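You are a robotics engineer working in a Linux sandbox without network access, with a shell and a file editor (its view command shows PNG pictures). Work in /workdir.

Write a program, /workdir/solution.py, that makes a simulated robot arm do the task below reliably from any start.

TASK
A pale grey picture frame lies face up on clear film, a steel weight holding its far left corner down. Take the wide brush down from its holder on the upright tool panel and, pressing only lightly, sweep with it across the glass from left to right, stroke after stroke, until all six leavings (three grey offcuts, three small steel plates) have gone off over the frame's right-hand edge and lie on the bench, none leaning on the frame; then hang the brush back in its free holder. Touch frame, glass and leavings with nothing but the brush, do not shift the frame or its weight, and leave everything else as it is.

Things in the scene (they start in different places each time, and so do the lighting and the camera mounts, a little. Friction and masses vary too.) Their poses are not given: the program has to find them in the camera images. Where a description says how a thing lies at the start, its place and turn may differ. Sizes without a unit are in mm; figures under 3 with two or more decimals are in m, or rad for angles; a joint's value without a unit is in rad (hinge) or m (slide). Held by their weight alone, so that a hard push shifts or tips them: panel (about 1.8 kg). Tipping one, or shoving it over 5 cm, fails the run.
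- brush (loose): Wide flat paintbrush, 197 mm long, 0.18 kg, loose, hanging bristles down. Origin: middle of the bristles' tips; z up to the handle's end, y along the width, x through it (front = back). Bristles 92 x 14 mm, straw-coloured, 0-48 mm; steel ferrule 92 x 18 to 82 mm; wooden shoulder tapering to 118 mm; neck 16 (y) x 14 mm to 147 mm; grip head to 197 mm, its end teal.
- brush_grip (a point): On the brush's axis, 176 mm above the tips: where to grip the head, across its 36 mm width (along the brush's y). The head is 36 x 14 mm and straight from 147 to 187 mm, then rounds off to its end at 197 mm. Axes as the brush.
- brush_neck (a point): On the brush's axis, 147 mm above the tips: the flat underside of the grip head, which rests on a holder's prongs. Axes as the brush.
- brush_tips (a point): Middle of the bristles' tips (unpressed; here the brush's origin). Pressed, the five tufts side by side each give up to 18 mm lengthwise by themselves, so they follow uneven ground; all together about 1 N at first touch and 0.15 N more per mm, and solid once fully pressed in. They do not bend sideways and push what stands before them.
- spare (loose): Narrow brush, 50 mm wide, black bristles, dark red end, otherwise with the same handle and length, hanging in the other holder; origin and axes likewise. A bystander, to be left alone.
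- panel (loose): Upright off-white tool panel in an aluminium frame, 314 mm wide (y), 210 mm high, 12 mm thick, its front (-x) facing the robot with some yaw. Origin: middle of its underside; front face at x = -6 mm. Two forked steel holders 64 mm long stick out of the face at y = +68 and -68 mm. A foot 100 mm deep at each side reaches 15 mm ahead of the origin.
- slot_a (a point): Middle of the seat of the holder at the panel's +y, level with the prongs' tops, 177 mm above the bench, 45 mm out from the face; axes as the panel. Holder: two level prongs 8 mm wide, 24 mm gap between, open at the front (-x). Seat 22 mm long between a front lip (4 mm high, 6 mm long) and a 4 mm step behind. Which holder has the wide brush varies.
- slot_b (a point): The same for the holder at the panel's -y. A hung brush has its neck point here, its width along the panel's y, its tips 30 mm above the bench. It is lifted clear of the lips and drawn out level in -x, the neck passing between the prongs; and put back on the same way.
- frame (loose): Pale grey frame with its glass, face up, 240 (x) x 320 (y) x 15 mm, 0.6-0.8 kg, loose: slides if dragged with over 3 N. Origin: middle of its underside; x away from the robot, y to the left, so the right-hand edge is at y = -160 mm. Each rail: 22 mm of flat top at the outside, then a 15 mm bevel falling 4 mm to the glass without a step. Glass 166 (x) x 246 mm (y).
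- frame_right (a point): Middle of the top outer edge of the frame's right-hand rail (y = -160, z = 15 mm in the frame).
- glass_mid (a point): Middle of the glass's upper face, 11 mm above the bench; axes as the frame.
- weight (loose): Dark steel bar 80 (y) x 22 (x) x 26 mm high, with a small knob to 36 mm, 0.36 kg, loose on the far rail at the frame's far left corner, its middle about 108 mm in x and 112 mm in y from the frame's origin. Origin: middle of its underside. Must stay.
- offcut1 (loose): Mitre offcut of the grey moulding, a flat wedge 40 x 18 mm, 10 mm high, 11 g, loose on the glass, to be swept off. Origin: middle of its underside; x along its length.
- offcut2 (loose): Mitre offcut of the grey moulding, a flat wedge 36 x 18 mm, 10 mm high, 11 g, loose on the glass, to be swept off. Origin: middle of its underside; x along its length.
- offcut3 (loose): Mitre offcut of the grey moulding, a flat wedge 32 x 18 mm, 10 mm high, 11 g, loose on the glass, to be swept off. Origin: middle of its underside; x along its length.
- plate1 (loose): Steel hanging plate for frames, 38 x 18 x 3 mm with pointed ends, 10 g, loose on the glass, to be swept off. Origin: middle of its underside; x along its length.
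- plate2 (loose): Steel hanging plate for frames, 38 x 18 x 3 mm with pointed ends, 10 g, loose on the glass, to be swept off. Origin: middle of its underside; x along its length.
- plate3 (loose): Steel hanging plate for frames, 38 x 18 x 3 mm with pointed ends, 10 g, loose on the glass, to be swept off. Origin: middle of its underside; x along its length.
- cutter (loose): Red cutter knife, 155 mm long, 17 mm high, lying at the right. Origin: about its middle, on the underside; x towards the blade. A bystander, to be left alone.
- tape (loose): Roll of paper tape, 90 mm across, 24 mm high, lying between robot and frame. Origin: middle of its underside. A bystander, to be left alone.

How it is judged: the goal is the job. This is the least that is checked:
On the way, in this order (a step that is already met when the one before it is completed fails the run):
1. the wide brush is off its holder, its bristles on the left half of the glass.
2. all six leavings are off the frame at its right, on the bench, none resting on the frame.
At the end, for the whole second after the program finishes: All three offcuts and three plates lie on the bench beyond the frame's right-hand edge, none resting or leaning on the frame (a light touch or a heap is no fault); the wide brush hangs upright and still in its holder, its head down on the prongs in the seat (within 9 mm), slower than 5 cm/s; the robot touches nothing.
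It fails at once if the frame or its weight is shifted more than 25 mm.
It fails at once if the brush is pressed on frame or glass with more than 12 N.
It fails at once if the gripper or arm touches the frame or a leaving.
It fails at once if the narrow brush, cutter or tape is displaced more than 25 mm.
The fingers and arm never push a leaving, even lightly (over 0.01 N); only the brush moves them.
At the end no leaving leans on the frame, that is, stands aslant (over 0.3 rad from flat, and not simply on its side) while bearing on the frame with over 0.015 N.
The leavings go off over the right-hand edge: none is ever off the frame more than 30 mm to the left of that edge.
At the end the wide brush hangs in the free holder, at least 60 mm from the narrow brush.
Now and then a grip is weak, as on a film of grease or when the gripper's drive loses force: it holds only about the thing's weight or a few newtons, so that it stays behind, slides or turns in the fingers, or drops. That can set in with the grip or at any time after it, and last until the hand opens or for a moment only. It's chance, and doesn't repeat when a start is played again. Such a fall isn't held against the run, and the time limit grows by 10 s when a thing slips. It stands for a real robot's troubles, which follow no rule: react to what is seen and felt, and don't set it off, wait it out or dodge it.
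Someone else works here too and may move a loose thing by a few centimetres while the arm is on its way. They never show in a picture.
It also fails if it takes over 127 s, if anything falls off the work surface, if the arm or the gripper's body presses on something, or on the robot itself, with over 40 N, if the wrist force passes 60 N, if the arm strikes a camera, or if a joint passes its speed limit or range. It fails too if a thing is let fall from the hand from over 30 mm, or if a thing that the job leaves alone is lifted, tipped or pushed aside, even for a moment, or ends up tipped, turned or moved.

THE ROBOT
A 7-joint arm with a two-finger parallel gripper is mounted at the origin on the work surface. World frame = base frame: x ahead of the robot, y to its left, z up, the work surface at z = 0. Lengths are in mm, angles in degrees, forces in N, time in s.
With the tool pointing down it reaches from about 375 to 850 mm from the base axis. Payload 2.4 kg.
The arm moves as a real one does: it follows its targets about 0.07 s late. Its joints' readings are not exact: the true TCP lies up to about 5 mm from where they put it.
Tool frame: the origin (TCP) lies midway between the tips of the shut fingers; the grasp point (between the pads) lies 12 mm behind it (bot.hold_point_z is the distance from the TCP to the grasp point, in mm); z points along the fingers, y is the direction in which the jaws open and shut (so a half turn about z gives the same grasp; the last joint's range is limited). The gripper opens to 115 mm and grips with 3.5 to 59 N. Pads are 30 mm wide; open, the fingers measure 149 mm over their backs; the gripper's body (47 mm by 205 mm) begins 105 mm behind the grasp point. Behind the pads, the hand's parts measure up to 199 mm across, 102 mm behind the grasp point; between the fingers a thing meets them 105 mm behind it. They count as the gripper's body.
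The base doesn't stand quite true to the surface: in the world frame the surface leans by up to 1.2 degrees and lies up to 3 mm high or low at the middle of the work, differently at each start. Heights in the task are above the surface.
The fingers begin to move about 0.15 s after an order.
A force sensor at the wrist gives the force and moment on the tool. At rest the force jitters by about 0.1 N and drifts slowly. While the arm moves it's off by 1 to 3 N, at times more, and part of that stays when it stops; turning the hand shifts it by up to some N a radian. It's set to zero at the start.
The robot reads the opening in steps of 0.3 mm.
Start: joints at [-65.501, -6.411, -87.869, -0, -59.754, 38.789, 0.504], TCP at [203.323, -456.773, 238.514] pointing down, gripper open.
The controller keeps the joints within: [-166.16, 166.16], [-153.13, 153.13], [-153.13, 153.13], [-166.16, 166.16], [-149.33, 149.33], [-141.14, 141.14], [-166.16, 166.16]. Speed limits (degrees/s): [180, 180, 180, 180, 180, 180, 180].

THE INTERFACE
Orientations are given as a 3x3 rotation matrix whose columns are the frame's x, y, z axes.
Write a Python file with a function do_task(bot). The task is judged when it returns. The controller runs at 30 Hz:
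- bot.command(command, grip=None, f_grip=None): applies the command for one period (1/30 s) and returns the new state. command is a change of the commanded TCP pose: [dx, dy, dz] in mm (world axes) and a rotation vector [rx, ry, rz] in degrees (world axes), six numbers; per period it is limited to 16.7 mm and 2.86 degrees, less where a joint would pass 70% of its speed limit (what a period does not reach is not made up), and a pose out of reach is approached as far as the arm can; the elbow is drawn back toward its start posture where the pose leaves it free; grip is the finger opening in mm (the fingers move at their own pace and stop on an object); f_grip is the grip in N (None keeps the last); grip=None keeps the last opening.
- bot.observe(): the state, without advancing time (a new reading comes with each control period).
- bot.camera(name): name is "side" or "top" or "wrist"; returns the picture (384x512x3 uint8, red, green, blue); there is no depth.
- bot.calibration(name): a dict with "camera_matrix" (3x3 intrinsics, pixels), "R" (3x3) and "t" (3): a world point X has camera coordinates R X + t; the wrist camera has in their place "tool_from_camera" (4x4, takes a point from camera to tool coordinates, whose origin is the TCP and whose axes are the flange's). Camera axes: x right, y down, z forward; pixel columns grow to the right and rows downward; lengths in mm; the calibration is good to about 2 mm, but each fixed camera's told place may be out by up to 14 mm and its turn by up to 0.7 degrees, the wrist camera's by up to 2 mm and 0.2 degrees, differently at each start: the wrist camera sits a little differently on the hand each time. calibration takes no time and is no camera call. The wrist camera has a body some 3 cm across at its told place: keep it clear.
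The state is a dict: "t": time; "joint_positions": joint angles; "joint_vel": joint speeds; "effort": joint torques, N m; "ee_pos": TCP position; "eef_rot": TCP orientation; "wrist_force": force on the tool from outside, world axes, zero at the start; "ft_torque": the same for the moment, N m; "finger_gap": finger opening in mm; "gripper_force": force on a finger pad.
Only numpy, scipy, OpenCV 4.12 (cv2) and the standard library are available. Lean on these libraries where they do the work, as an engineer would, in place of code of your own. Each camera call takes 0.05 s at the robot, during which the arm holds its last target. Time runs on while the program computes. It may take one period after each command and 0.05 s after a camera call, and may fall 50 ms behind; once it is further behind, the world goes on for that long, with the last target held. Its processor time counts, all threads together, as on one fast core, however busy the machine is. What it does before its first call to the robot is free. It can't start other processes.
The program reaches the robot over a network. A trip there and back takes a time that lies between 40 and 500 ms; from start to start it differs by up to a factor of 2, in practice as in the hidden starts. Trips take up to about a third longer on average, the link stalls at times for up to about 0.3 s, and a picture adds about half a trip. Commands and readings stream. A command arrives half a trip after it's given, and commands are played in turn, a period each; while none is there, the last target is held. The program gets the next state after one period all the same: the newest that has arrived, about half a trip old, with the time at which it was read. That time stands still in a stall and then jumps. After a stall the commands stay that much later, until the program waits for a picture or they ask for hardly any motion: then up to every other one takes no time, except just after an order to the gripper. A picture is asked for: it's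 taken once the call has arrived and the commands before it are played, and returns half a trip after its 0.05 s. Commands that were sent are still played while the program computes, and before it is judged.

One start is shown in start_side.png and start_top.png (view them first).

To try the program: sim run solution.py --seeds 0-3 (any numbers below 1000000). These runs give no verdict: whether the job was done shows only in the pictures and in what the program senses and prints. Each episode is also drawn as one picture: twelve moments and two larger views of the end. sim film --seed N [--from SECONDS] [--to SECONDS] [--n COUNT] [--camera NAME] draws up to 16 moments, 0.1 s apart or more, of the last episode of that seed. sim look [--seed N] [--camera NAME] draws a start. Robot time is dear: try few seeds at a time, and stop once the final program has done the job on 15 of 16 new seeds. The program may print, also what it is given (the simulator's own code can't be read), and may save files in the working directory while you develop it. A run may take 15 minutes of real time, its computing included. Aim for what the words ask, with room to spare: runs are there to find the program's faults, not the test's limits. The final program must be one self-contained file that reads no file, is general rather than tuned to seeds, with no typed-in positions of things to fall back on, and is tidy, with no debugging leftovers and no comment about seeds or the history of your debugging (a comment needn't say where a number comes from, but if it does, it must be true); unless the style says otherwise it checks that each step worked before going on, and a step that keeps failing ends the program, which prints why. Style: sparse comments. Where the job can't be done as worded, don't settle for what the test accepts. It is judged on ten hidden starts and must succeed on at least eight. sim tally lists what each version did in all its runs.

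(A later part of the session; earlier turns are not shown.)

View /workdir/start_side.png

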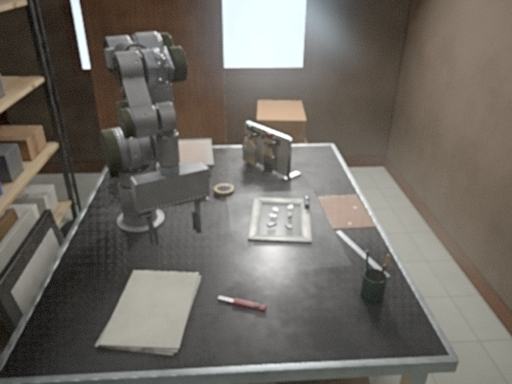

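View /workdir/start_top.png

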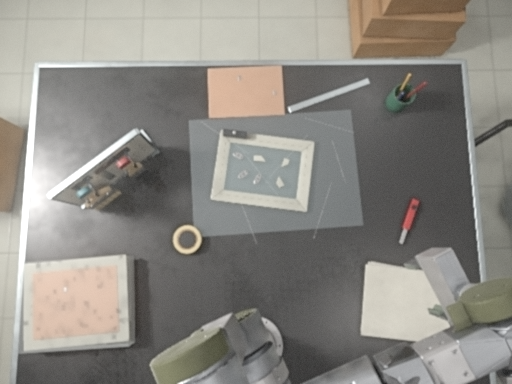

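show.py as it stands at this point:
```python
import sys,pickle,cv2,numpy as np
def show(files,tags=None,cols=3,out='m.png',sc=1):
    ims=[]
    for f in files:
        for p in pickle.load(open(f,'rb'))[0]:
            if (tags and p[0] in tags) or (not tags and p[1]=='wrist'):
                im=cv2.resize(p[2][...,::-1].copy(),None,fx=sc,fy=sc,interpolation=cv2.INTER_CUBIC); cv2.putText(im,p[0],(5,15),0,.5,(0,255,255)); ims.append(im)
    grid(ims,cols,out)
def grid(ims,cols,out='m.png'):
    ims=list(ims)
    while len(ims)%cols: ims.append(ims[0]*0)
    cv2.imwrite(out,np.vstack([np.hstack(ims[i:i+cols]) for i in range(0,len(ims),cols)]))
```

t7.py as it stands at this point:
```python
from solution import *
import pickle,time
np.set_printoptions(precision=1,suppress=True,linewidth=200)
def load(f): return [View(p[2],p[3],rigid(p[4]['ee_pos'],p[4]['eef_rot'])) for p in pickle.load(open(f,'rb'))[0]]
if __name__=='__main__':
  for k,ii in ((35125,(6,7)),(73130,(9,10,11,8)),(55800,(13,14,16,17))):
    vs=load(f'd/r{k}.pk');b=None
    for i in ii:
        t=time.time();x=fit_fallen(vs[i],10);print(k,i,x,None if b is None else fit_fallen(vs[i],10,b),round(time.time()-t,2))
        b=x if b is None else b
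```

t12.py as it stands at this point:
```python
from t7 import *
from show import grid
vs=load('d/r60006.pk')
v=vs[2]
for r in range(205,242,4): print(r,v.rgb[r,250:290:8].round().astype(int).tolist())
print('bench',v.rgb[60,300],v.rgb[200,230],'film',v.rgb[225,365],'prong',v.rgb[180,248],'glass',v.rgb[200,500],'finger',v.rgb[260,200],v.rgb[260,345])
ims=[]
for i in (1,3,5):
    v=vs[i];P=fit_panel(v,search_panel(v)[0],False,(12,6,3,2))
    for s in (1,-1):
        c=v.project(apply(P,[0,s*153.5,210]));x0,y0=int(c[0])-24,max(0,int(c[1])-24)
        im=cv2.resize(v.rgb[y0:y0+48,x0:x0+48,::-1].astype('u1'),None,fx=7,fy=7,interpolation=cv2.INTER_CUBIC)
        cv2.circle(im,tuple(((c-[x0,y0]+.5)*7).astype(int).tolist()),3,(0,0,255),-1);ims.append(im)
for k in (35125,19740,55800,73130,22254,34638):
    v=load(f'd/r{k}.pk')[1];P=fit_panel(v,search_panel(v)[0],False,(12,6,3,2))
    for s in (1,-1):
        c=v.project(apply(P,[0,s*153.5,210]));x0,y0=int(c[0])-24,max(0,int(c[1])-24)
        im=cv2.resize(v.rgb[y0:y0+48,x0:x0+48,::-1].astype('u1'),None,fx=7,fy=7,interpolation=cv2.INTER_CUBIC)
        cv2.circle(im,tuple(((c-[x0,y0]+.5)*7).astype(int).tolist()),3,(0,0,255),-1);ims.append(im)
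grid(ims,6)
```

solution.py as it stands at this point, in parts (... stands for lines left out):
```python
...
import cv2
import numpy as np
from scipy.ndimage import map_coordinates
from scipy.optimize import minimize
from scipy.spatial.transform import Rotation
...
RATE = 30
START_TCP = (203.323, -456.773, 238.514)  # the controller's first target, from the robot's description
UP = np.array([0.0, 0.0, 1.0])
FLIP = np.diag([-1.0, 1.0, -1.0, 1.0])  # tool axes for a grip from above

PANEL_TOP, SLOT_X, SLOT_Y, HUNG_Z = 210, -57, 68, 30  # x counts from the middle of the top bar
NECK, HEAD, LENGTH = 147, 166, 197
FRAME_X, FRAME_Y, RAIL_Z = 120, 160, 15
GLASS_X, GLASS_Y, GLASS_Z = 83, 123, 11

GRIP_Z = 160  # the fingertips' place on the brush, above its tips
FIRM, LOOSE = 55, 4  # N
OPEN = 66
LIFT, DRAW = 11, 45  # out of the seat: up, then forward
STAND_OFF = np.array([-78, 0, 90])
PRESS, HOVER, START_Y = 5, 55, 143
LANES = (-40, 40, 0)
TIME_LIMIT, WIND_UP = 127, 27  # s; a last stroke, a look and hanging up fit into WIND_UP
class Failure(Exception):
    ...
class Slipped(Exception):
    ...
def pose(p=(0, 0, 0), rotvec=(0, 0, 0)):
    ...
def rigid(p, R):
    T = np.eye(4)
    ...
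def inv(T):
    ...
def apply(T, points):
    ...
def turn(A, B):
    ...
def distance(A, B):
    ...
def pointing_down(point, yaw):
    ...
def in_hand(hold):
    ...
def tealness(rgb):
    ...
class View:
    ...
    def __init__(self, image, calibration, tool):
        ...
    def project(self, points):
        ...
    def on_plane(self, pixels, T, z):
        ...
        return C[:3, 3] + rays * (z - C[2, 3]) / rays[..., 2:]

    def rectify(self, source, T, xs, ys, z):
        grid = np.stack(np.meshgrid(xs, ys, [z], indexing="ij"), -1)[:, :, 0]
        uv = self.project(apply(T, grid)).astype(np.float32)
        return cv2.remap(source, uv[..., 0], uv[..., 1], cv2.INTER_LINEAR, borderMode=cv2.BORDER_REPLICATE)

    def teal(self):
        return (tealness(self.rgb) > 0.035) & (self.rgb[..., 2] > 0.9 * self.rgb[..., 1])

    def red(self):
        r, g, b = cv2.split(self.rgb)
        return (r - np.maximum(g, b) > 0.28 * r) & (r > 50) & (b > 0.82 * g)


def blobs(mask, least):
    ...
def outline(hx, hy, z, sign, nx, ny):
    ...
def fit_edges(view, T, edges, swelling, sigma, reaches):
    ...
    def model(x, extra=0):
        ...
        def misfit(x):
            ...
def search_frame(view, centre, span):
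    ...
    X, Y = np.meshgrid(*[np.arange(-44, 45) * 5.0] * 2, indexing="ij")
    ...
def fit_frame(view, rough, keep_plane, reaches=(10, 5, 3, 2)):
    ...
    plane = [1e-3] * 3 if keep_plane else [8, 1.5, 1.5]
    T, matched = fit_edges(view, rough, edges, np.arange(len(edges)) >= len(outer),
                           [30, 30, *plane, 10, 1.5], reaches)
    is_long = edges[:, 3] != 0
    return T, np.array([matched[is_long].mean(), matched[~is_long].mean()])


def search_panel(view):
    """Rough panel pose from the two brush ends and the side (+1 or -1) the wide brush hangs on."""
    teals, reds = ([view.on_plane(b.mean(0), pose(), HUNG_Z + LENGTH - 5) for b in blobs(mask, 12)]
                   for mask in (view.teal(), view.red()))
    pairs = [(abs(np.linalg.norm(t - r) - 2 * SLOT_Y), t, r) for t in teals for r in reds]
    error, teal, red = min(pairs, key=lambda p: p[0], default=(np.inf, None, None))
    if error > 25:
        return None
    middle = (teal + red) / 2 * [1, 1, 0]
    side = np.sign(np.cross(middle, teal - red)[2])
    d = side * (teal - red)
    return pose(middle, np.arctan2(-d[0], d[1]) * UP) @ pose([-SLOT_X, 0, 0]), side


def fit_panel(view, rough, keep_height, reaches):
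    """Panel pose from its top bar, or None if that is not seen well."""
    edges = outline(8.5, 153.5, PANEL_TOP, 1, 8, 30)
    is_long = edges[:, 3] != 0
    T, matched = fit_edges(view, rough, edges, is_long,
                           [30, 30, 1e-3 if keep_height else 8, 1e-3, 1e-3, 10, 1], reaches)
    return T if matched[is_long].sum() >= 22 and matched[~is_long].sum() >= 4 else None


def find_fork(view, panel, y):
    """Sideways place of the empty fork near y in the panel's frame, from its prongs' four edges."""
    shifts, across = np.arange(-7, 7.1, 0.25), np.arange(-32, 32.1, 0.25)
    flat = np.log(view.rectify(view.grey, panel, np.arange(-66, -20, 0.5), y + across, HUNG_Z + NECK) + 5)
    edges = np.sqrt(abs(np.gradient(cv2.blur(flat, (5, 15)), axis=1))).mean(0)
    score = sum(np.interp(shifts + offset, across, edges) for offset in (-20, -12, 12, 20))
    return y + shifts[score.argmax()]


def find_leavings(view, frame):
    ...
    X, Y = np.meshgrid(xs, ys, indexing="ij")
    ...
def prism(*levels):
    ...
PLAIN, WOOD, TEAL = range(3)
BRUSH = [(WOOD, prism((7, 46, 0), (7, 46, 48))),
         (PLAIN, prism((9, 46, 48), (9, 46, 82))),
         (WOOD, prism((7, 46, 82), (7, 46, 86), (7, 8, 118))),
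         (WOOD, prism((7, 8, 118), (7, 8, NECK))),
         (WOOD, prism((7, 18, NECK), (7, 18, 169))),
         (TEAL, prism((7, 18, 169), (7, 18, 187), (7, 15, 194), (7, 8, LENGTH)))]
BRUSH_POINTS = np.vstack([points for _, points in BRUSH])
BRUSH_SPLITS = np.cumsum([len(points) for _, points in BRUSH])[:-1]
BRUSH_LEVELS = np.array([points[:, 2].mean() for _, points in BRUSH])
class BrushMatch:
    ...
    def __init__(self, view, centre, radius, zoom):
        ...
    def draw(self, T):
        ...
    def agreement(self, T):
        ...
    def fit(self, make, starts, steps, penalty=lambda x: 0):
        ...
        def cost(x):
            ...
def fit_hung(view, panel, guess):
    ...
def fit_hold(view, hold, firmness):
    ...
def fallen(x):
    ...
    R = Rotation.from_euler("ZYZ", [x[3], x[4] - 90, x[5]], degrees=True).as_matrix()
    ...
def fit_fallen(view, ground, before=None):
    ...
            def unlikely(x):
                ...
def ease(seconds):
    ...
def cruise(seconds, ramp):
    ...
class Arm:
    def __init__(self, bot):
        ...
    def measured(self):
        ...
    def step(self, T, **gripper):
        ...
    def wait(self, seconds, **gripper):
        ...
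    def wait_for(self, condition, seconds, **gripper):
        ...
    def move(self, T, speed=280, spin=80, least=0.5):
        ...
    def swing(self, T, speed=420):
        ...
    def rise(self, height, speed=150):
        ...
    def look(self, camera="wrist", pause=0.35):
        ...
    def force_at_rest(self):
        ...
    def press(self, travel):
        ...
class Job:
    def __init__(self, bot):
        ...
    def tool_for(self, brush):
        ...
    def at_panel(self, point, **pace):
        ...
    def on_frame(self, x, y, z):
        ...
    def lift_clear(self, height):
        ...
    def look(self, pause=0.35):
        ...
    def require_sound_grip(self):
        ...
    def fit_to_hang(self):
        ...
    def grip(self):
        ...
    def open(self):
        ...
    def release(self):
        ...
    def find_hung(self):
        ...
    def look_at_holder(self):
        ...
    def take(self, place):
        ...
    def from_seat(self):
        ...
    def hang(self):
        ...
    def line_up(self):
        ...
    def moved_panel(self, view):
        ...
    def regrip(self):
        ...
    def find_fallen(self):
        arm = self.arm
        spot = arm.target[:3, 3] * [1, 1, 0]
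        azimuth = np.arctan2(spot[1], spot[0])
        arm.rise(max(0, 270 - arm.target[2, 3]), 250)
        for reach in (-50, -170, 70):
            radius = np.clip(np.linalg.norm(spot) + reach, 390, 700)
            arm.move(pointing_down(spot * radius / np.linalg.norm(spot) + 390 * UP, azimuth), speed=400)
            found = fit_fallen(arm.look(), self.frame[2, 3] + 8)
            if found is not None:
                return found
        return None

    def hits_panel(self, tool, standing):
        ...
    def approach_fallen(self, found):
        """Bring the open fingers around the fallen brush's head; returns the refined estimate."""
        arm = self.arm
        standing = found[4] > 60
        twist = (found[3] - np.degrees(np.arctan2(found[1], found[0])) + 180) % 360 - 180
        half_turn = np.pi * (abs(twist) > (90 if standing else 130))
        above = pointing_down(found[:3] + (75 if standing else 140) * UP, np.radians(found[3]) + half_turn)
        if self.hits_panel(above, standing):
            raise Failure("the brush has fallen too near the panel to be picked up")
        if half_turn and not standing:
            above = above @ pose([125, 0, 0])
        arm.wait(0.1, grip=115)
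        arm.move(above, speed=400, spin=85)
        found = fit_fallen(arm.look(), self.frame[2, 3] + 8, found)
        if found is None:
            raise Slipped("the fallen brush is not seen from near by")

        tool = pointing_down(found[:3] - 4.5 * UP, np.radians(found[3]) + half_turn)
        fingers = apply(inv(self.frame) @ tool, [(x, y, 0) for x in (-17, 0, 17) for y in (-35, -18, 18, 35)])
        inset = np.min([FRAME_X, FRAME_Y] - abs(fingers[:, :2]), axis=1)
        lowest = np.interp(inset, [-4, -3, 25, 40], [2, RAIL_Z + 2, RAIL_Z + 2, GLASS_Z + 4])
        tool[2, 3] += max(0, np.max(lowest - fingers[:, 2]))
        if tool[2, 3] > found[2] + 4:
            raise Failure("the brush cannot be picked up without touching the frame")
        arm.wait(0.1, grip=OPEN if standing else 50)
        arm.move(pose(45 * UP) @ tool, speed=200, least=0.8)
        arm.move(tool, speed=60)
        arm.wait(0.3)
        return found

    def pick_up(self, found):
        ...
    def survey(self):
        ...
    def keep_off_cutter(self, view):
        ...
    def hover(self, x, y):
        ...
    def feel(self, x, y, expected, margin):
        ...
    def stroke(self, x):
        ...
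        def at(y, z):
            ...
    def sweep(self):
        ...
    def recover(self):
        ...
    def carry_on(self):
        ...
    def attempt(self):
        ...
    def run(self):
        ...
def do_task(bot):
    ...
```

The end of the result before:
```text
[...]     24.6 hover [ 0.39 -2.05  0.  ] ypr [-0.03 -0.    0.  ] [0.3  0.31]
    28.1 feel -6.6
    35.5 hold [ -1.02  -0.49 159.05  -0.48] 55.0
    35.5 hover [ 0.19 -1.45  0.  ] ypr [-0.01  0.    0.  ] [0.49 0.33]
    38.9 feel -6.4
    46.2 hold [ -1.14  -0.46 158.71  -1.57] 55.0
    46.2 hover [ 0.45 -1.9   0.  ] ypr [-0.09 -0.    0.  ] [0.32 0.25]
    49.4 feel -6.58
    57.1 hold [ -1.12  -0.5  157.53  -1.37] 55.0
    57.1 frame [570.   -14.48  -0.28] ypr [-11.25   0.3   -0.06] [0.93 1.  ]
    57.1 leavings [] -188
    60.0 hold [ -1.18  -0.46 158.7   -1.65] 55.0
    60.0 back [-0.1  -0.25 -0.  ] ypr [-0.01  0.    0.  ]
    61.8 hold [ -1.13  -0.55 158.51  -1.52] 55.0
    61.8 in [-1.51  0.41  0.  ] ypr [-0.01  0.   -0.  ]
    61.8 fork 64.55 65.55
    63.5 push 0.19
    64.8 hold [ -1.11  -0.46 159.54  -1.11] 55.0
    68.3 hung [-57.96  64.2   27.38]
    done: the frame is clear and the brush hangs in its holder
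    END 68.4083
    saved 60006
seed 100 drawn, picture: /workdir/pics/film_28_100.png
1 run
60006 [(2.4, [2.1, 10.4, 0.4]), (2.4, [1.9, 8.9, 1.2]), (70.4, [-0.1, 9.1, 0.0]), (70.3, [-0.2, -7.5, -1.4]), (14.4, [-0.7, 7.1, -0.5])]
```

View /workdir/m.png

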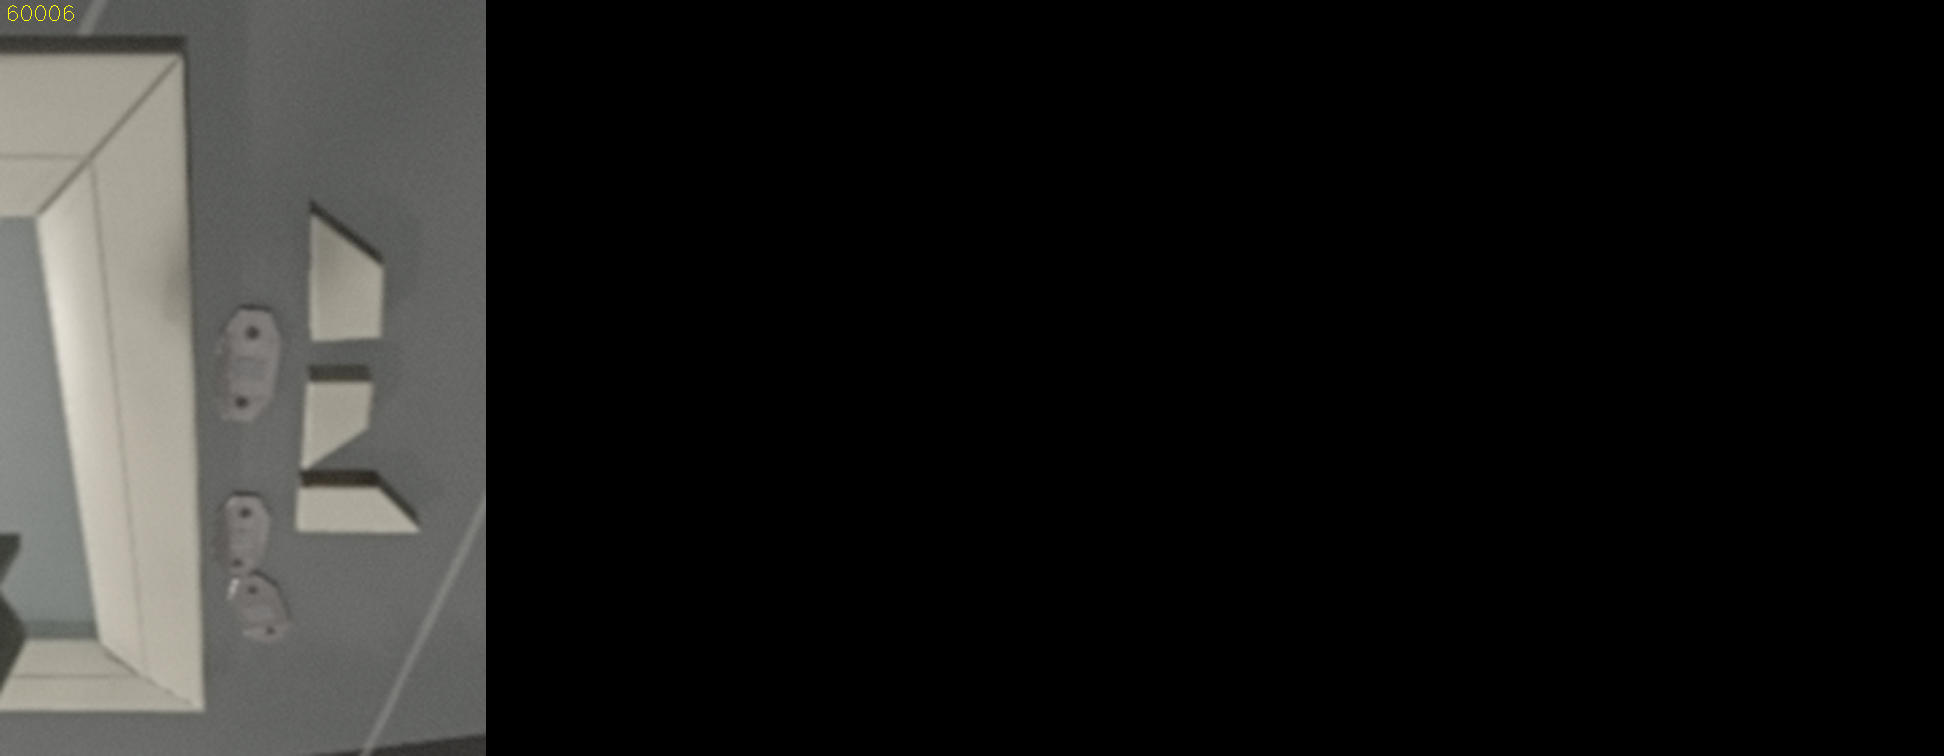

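```bash
cd /workdir; sed -i 's/^GRIP_Z = 160/GRIP_Z = 162/' solution.py solution_log.py; sim run solution.py --seeds 200-207
```

```text
seed 200: ran (68.08 s, 1.81 s of it while the program computed)
  peaks (forces smoothed over 0.04 s; joint_speed as a share of its limit): {'wrist_N': 6.64, 'joint_speed': 0.52}
  printed:
    done: the frame is clear and the brush hangs in its holder
seed 201: ran (83.87 s, 2.31 s of it while the program computed)
  peaks (forces smoothed over 0.04 s; joint_speed as a share of its limit): {'wrist_N': 6.51, 'joint_speed': 0.49}
  printed:
    35 s: the brush has moved in the fingers
    done: the frame is clear and the brush hangs in its holder
seed 202: ran (71.11 s, 1.62 s of it while the program computed)
  peaks (forces smoothed over 0.04 s; joint_speed as a share of its limit): {'wrist_N': 9.14, 'joint_speed': 0.49}
  printed:
    done: the frame is clear and the brush hangs in its holder
seed 203: ran (68.07 s, 1.69 s of it while the program computed)
  peaks (forces smoothed over 0.04 s; joint_speed as a share of its limit): {'wrist_N': 6.37, 'joint_speed': 0.49}
  printed:
    done: the frame is clear and the brush hangs in its holder
seed 204: ran (66.93 s, 1.73 s of it while the program computed)
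  peaks (forces smoothed over 0.04 s; joint_speed as a share of its limit): {'wrist_N': 5.84, 'joint_speed': 0.49}
  printed:
    done: the frame is clear and the brush hangs in its holder
seed 205: ran (72.84 s, 1.62 s of it while the program computed)
  peaks (forces smoothed over 0.04 s; joint_speed as a share of its limit): {'wrist_N': 8.91, 'joint_speed': 0.48}
  printed:
    done: the frame is clear and the brush hangs in its holder
seed 206: ran (1.85 s)
  peaks (forces smoothed over 0.04 s; joint_speed as a share of its limit): {'wrist_N': 1.22, 'joint_speed': 0.01}
  printed:
    stopped: the two brushes are not seen on the panel
seed 207: ran (87.76 s, 2.17 s of it while the program computed)
  peaks (forces smoothed over 0.04 s; joint_speed as a share of its limit): {'wrist_N': 8.14, 'joint_speed': 0.47}
  printed:
    19 s: the brush has moved in the fingers
    29 s: weak grip, closing again
    done: the frame is clear and the brush hangs in its holder
seed 200 drawn, picture: /workdir/pics/film_36_200.png
seed 201 drawn, picture: /workdir/pics/film_36_201.png
seed 202 drawn, picture: /workdir/pics/film_36_202.png
seed 203 drawn, picture: /workdir/pics/film_36_203.png
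seed 204 drawn, picture: /workdir/pics/film_36_204.png
seed 205 drawn, picture: /workdir/pics/film_36_205.png
seed 207 drawn, picture: /workdir/pics/film_36_207.png
8 run
```

```bash
cd /workdir; sim look --seed 206 --camera top | tee o.txt; python3 - <<'E'
import cv2,numpy as np
from solution import *
from show import grid
f=open('o.txt').read().split()[-1];im=cv2.imread(f)
v=View(im[...,::-1],dict(camera_matrix=np.eye(3),R=np.eye(3),t=np.zeros(3)),None)
print([(b.mean(0).round(),len(b)) for b in blobs(v.teal(),3)]);print([(b.mean(0).round(),len(b)) for b in blobs(v.red(),3)])
cv2.imwrite('m.png',cv2.resize(im[70:260,40:260],None,fx=4,fy=4,interpolation=cv2.INTER_CUBIC))
grid([cv2.imread(f'pics/film_36_{k}.png')[675:] for k in (200,201,202,203,204,205,207)],2,'m2.png')
E
```

View /workdir/m.png

View /workdir/m2.png

```text
picture: /workdir/pics/look_12.png
[(array([397., 102.]), 20), (array([ 92., 226.]), 10), (array([402.,  97.]), 3)]
[(array([395., 197.]), 321), (array([418.,  90.]), 71), (array([130., 196.]), 62)]
```

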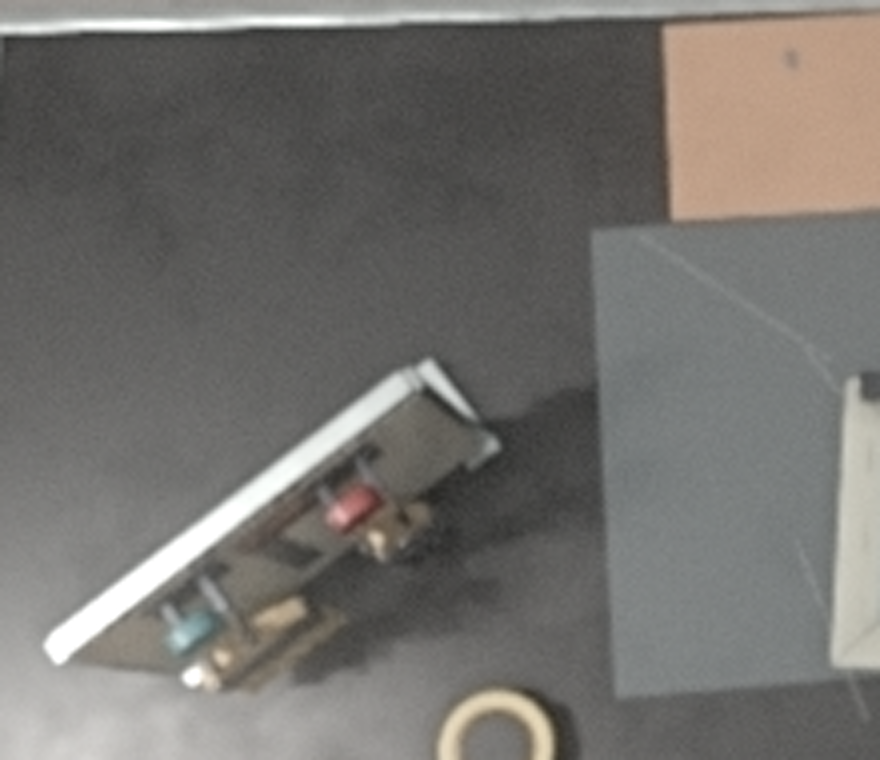

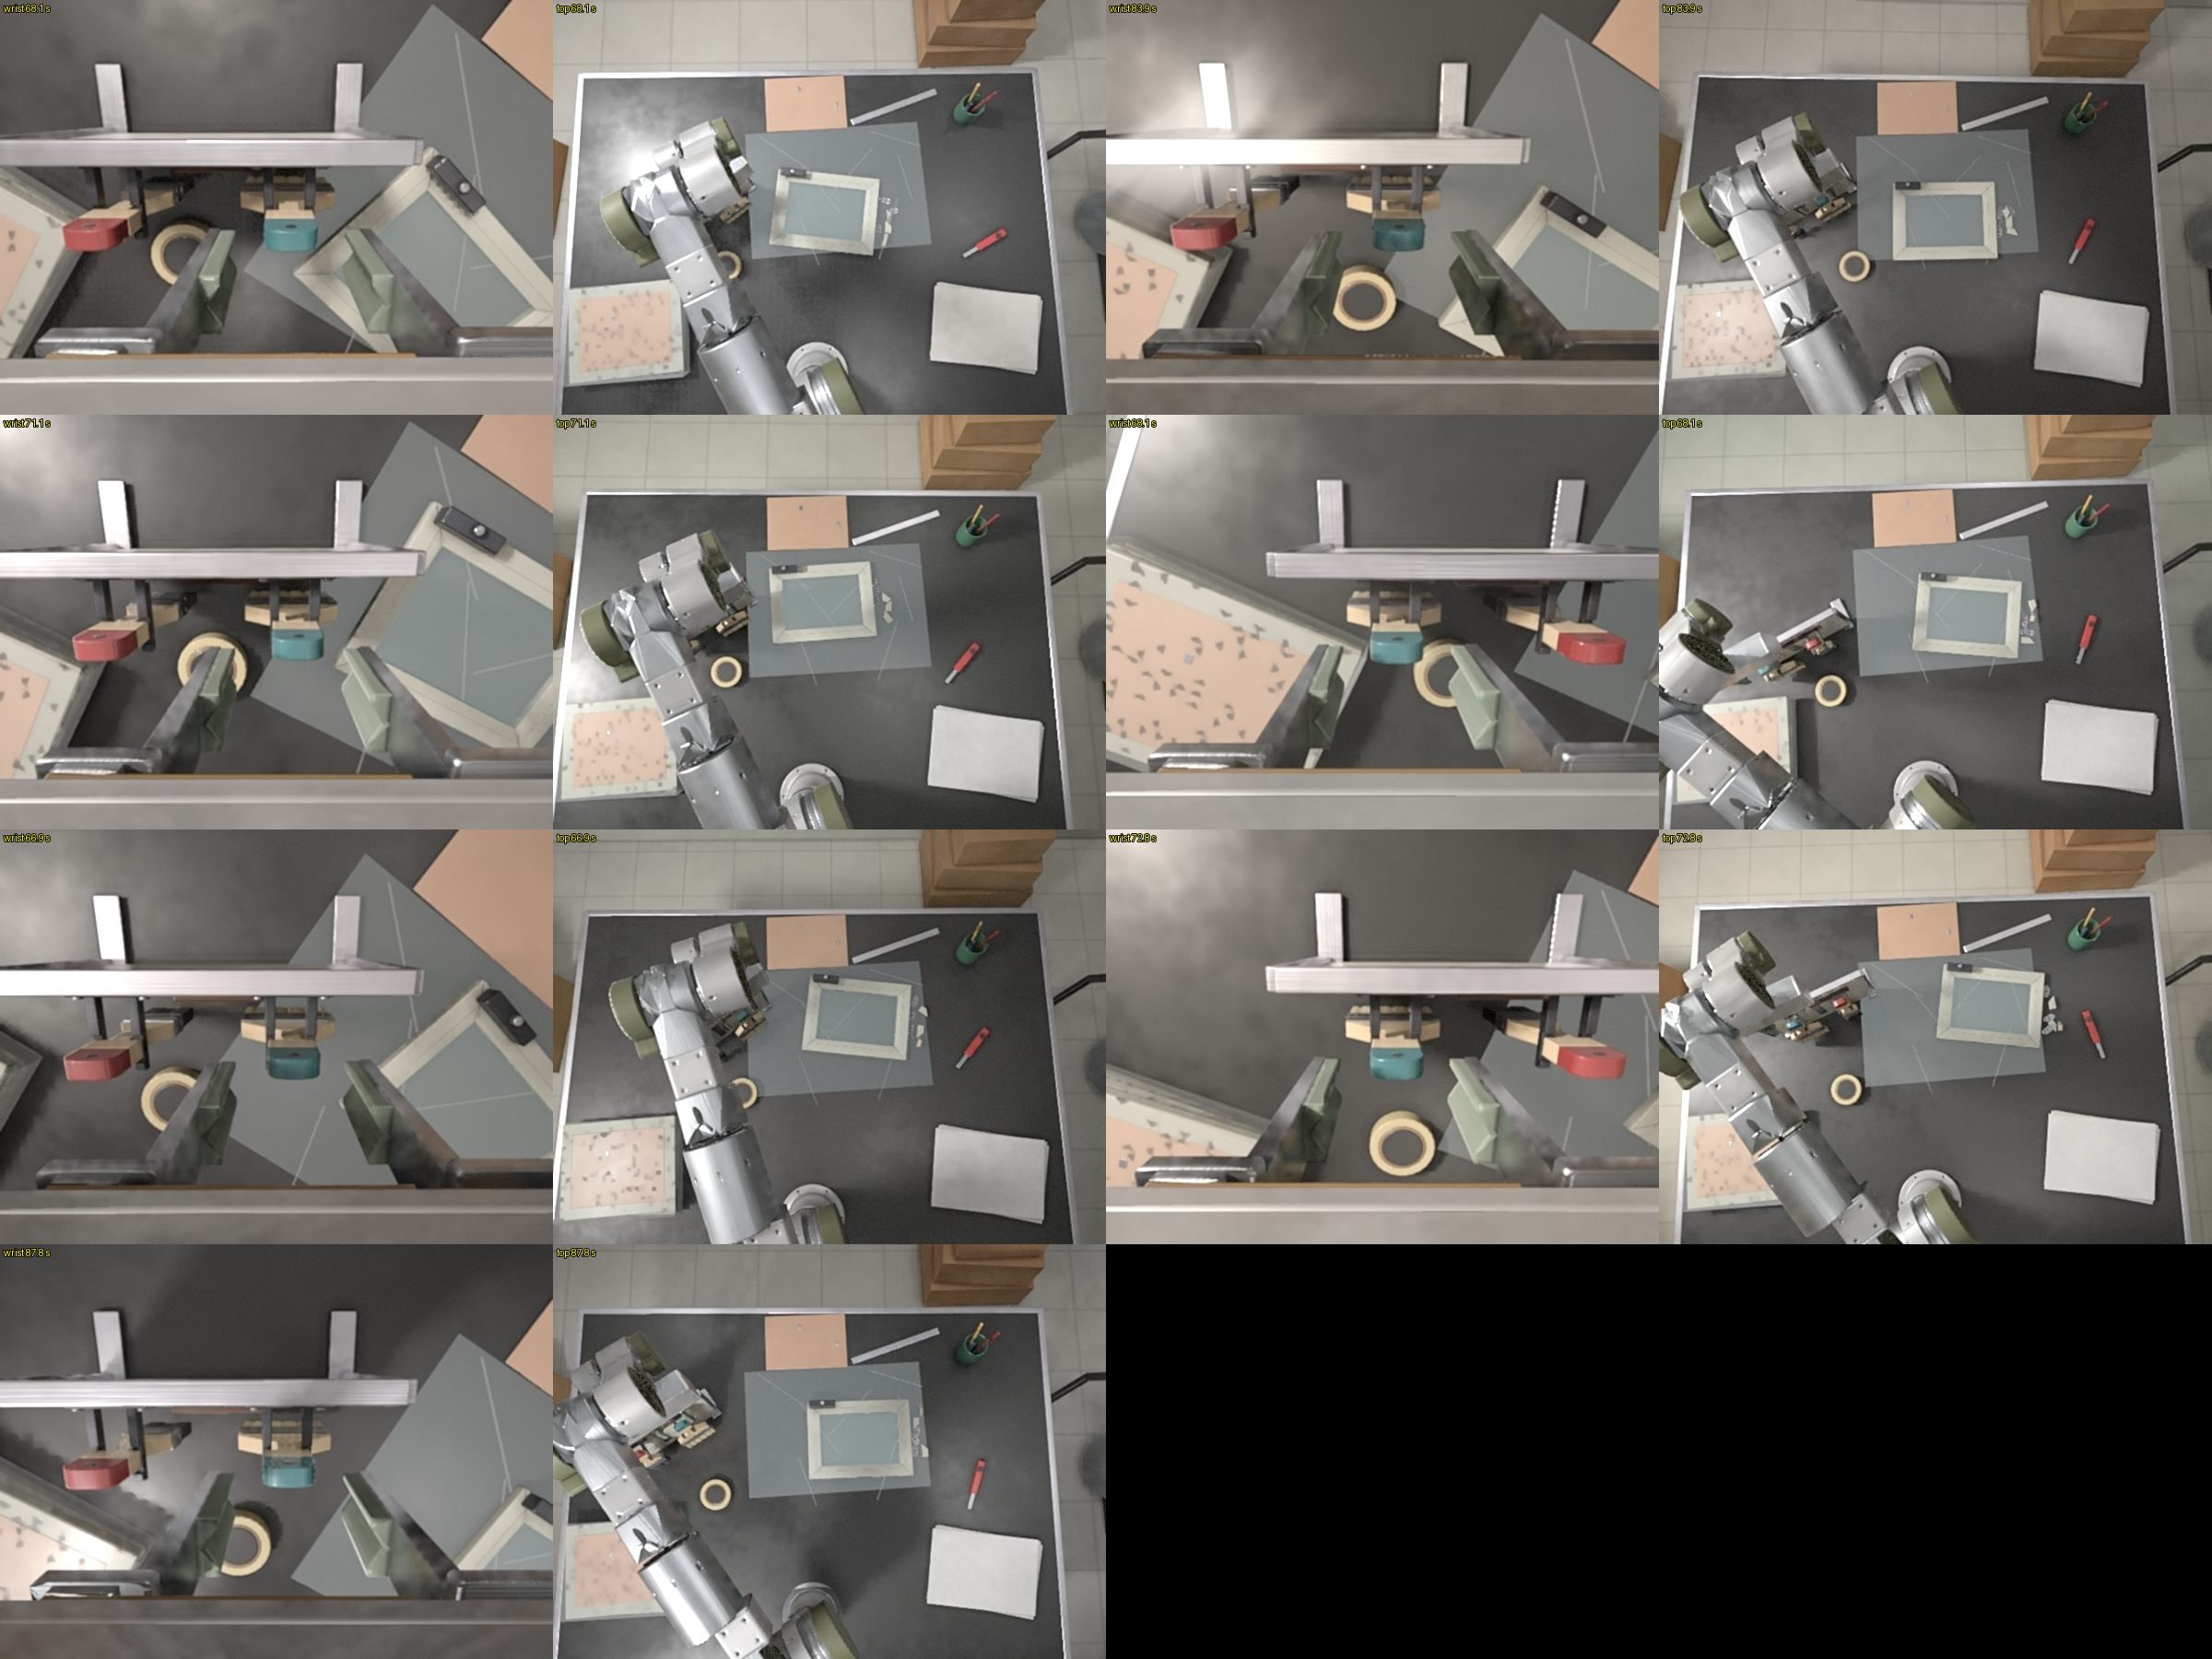

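```bash
cd /workdir; mkdir -p tops; for s in 206 $(seq 500 579); do f=$(sim look --seed $s --camera top | awk '{print $2}'); mv $f tops/$s.png; done
cp solution_log.py solution.py; cat ed.py - > p9.py <<'E'
between('    def teal(self):','    def red(self):','''    def teal(self, least=0.035):
        return (tealness(self.rgb) > least) & (self.rgb[..., 2] > 0.9 * self.rgb[..., 1])

''')
between('''    teals, reds = (''','''    middle = (teal + red)''','''    def ends(mask):
        return [view.on_plane(b.mean(0), pose(), HUNG_Z + LENGTH - 5) for b in blobs(mask, 12) if len(b) < 2500]

    reds = ends(view.red())
    for least in (0.035, 0, -0.03, -0.06):  # glare pales the teal
        pairs = [(abs(np.linalg.norm(t - r) - 2 * SLOT_Y), t, r) for t in ends(view.teal(least)) for r in reds]
        error, teal, red = min(pairs, key=lambda p: p[0], default=(np.inf, None, None))
        if error < 20:
            break
    else:
        return None
''')
open('solution_log.py','w').write(s)
s=''.join(l for l in s.splitlines(True) if not l.strip().startswith('log('))
open('solution.py','w').write(s)
E
python3 p9.py; cat > t14.py <<'E'
from t7 import *
import glob
from show import grid
cal=pickle.load(open('d/r60006.pk','rb'))[0][0][3];ims=[];S=[]
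for f in sorted(glob.glob('tops/*.png')):
    im=cv2.imread(f);v=View(im[...,::-1],cal,None);r=search_panel(v);F=search_frame(v,v.on_plane(v.K[:2,2],pose(),0),330)
    if r is None: print(f,'NONE');continue
    P,side=r;c=v.project(apply(P,[[SLOT_X,side*68,222],[SLOT_X,-side*68,222]]))
    sz=[[max([len(b) for b in blobs(m,1) if np.linalg.norm(b.mean(0)-u)<8],default=0) for m in ms] for u,ms in((c[0],(v.teal(),v.teal(-.03))),(c[1],(v.red(),)))]
    S.append([*P[:2,3],np.degrees(np.arctan2(P[1,0],P[0,0])),*F[:2,3],*sz[0],*sz[1]])
    cv2.polylines(im,[v.project(apply(F,[[120,160,15],[-120,160,15],[-120,-160,15],[120,-160,15]])).astype('i4')],True,(0,0,255))
    cv2.polylines(im,[v.project(apply(P,[[0,157,210],[0,-157,210]])).astype('i4')],True,(0,0,255))
    ims.append(cv2.resize(im[80:270,40:440],None,fx=.6,fy=.6,interpolation=cv2.INTER_AREA))
print(np.min(S,0),np.max(S,0),np.sort(np.array(S)[:,5])[:8]);grid(ims,8)
for k in (60006,35125,19740,55800,73130,22254,34638,35372,54995): print(search_panel(load(f'd/r{k}.pk')[1])[0][:2,3],end='')
E
python3 t14.py
```

View /workdir/m.png

```text
tops/500.png NONE
tops/550.png NONE
tops/553.png NONE
tops/554.png NONE
[ 448.6 -480.    20.   419.8 -251.7    0.    42.    12. ] [779.4 422.9  40.  604.8  23.3  94.  132.  108. ] [ 0.  0. 10. 17. 22. 26. 35. 36.]
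[539.9 313.3][480.7 332.3][593.1 229.2][525.4 423.3][614.9 335.1][498.4 342. ][626.9 308.2][652.2 274.1][526.7 340.4]
```

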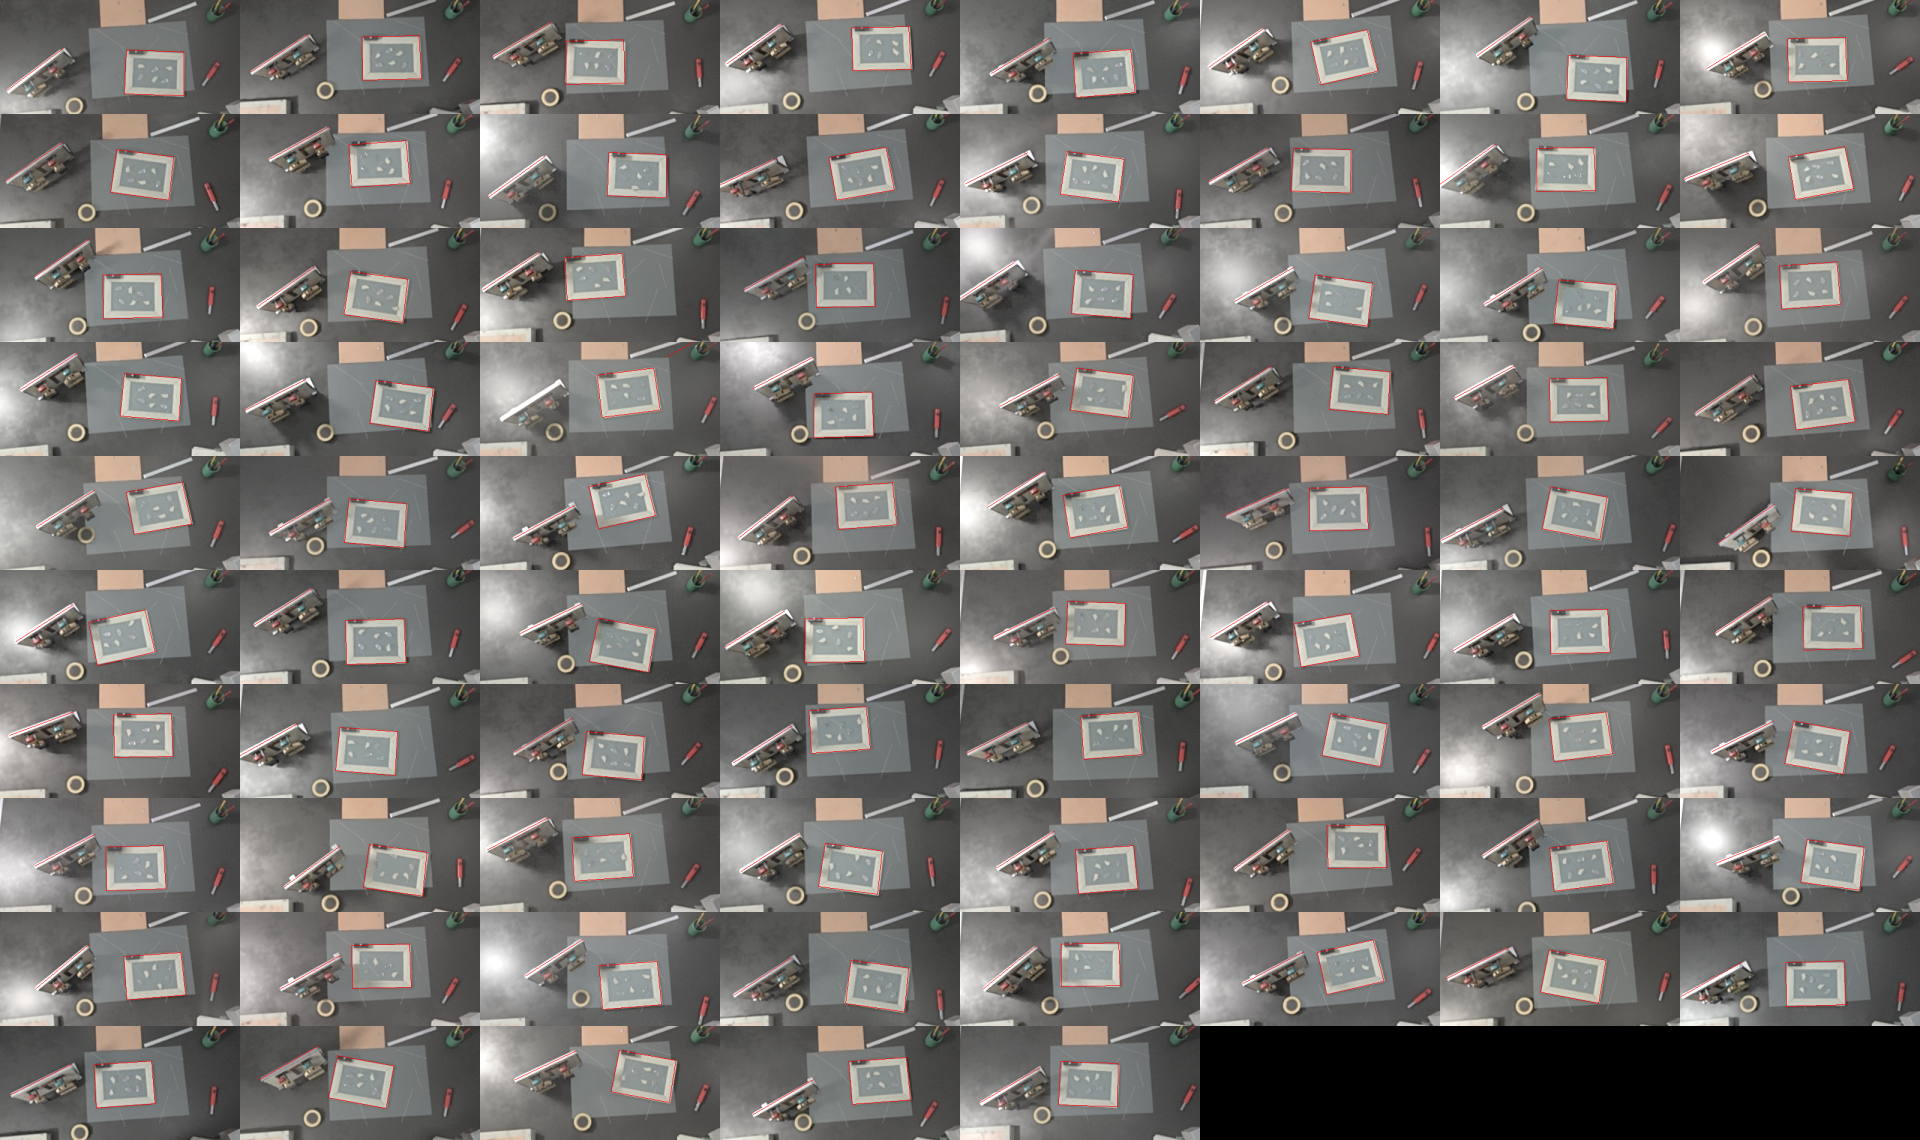

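```bash
cd /workdir; cp solution_log.py solution.py; cat ed.py - > p10.py <<'E'
between('    def teal(self,','    def red(self):','''    def teal(self):
        return (tealness(self.rgb) > 0.035) & (self.rgb[..., 2] > 0.9 * self.rgb[..., 1])

''')
between('''def search_panel(view):''','''def fit_panel(''','''def search_panel(view):
    """Rough panel pose from the brushes' teal and red ends, and the side (+1 or -1) the wide brush hangs on."""
    cell, height = 3.0, HUNG_Z + LENGTH - 5
    centre = view.on_plane(view.K[:2, 2], pose(), height)
    span = 0.65 * (view.camera[2, 3] - height) + 50
    xs, ys = (c + np.arange(-span, span, cell) for c in centre[:2])
    r, g, b = cv2.split(np.log(view.rectify(view.rgb, pose(), xs, ys, height) + 10))
    teal, red = (np.maximum(cv2.GaussianBlur(tint, (0, 0), 1.7) - cv2.blur(tint, (25, 25)), 0)
                 for tint in (np.minimum(g, b) - r - np.maximum(g - b, 0), r - g - np.maximum(g - b, 0)))
    teal = cv2.dilate(teal, np.ones((3, 3), np.uint8)) / 2 + teal / 2
    best, found = 0.004, None
    for _ in range(5):
        i, j = np.unravel_index(red.argmax(), red.shape)
        redness, end = red[i, j], np.array([xs[i], ys[j]])
        red[max(i - 10, 0):i + 10, max(j - 10, 0):j + 10] = 0
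        yaws = np.arctan2(end[1], end[0]) + np.radians(np.arange(-50, 50.1, 0.5))
        for side in (1, -1):
            others = end + side * 2 * SLOT_Y * np.c_[-np.sin(yaws), np.cos(yaws)]
            scores = redness * map_coordinates(teal, ((others - [xs[0], ys[0]]) / cell).T, order=1)
            k = scores.argmax()
            if scores[k] > best:
                best, middle = scores[k], (end + others[k]) / 2
                found = pose([*middle, 0], yaws[k] * UP) @ pose([-SLOT_X, 0, 0]), side
    return found


''')
open('solution.py','w').write(s.replace("    return found\n\n\ndef fit_panel","    search_panel.best=best\n    return found\n\n\ndef fit_panel"))
open('cand.py','w').write(s)
E
python3 p10.py; cat >> t14.py <<'E'

import time
B=[]
for f in sorted(glob.glob('tops/*.png')):
    im=cv2.imread(f);t=time.time();search_panel(View(im[...,::-1],cal,None));t=time.time()-t;a=search_panel.best
    im[:,:215]=90;search_panel(View(im[...,::-1],cal,None));B.append((a,search_panel.best))
B=np.array(B)*1000;print('\ntrue',np.sort(B[:,0])[:10],'false',np.sort(B[:,1])[-10:],'ratio',np.sort(B[:,0]/B[:,1])[:8],t)
import old
for f in sorted(glob.glob('d/r*.pk')):
    v=load(f)[1];r=search_panel(v);P=fit_panel(v,old.search_panel(v)[0],False,(12,6,3,2));D=inv(P)@r[0];Q=fit_panel(v,r[0],False,(12,6,3,2))
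    print(f,D[:3,3],round(np.degrees(D[1,0]),1),round(search_panel.best*1000),None if Q is None else (inv(P)@Q)[:3,3])
E
python3 t14.py
```

View /workdir/m.png

```text
Traceback (most recent call last):
  File "/workdir/t14.py", line 9, in <module>
    sz=[[max([len(b) for b in blobs(m,1) if np.linalg.norm(b.mean(0)-u)<8],default=0) for m in ms] for u,ms in((c[0],(v.teal(),v.teal(-.03))),(c[1],(v.red(),)))]
                                                                                                                               ~~~~~~^^^^^^
TypeError: View.teal() takes 1 positional argument but 2 were given
```

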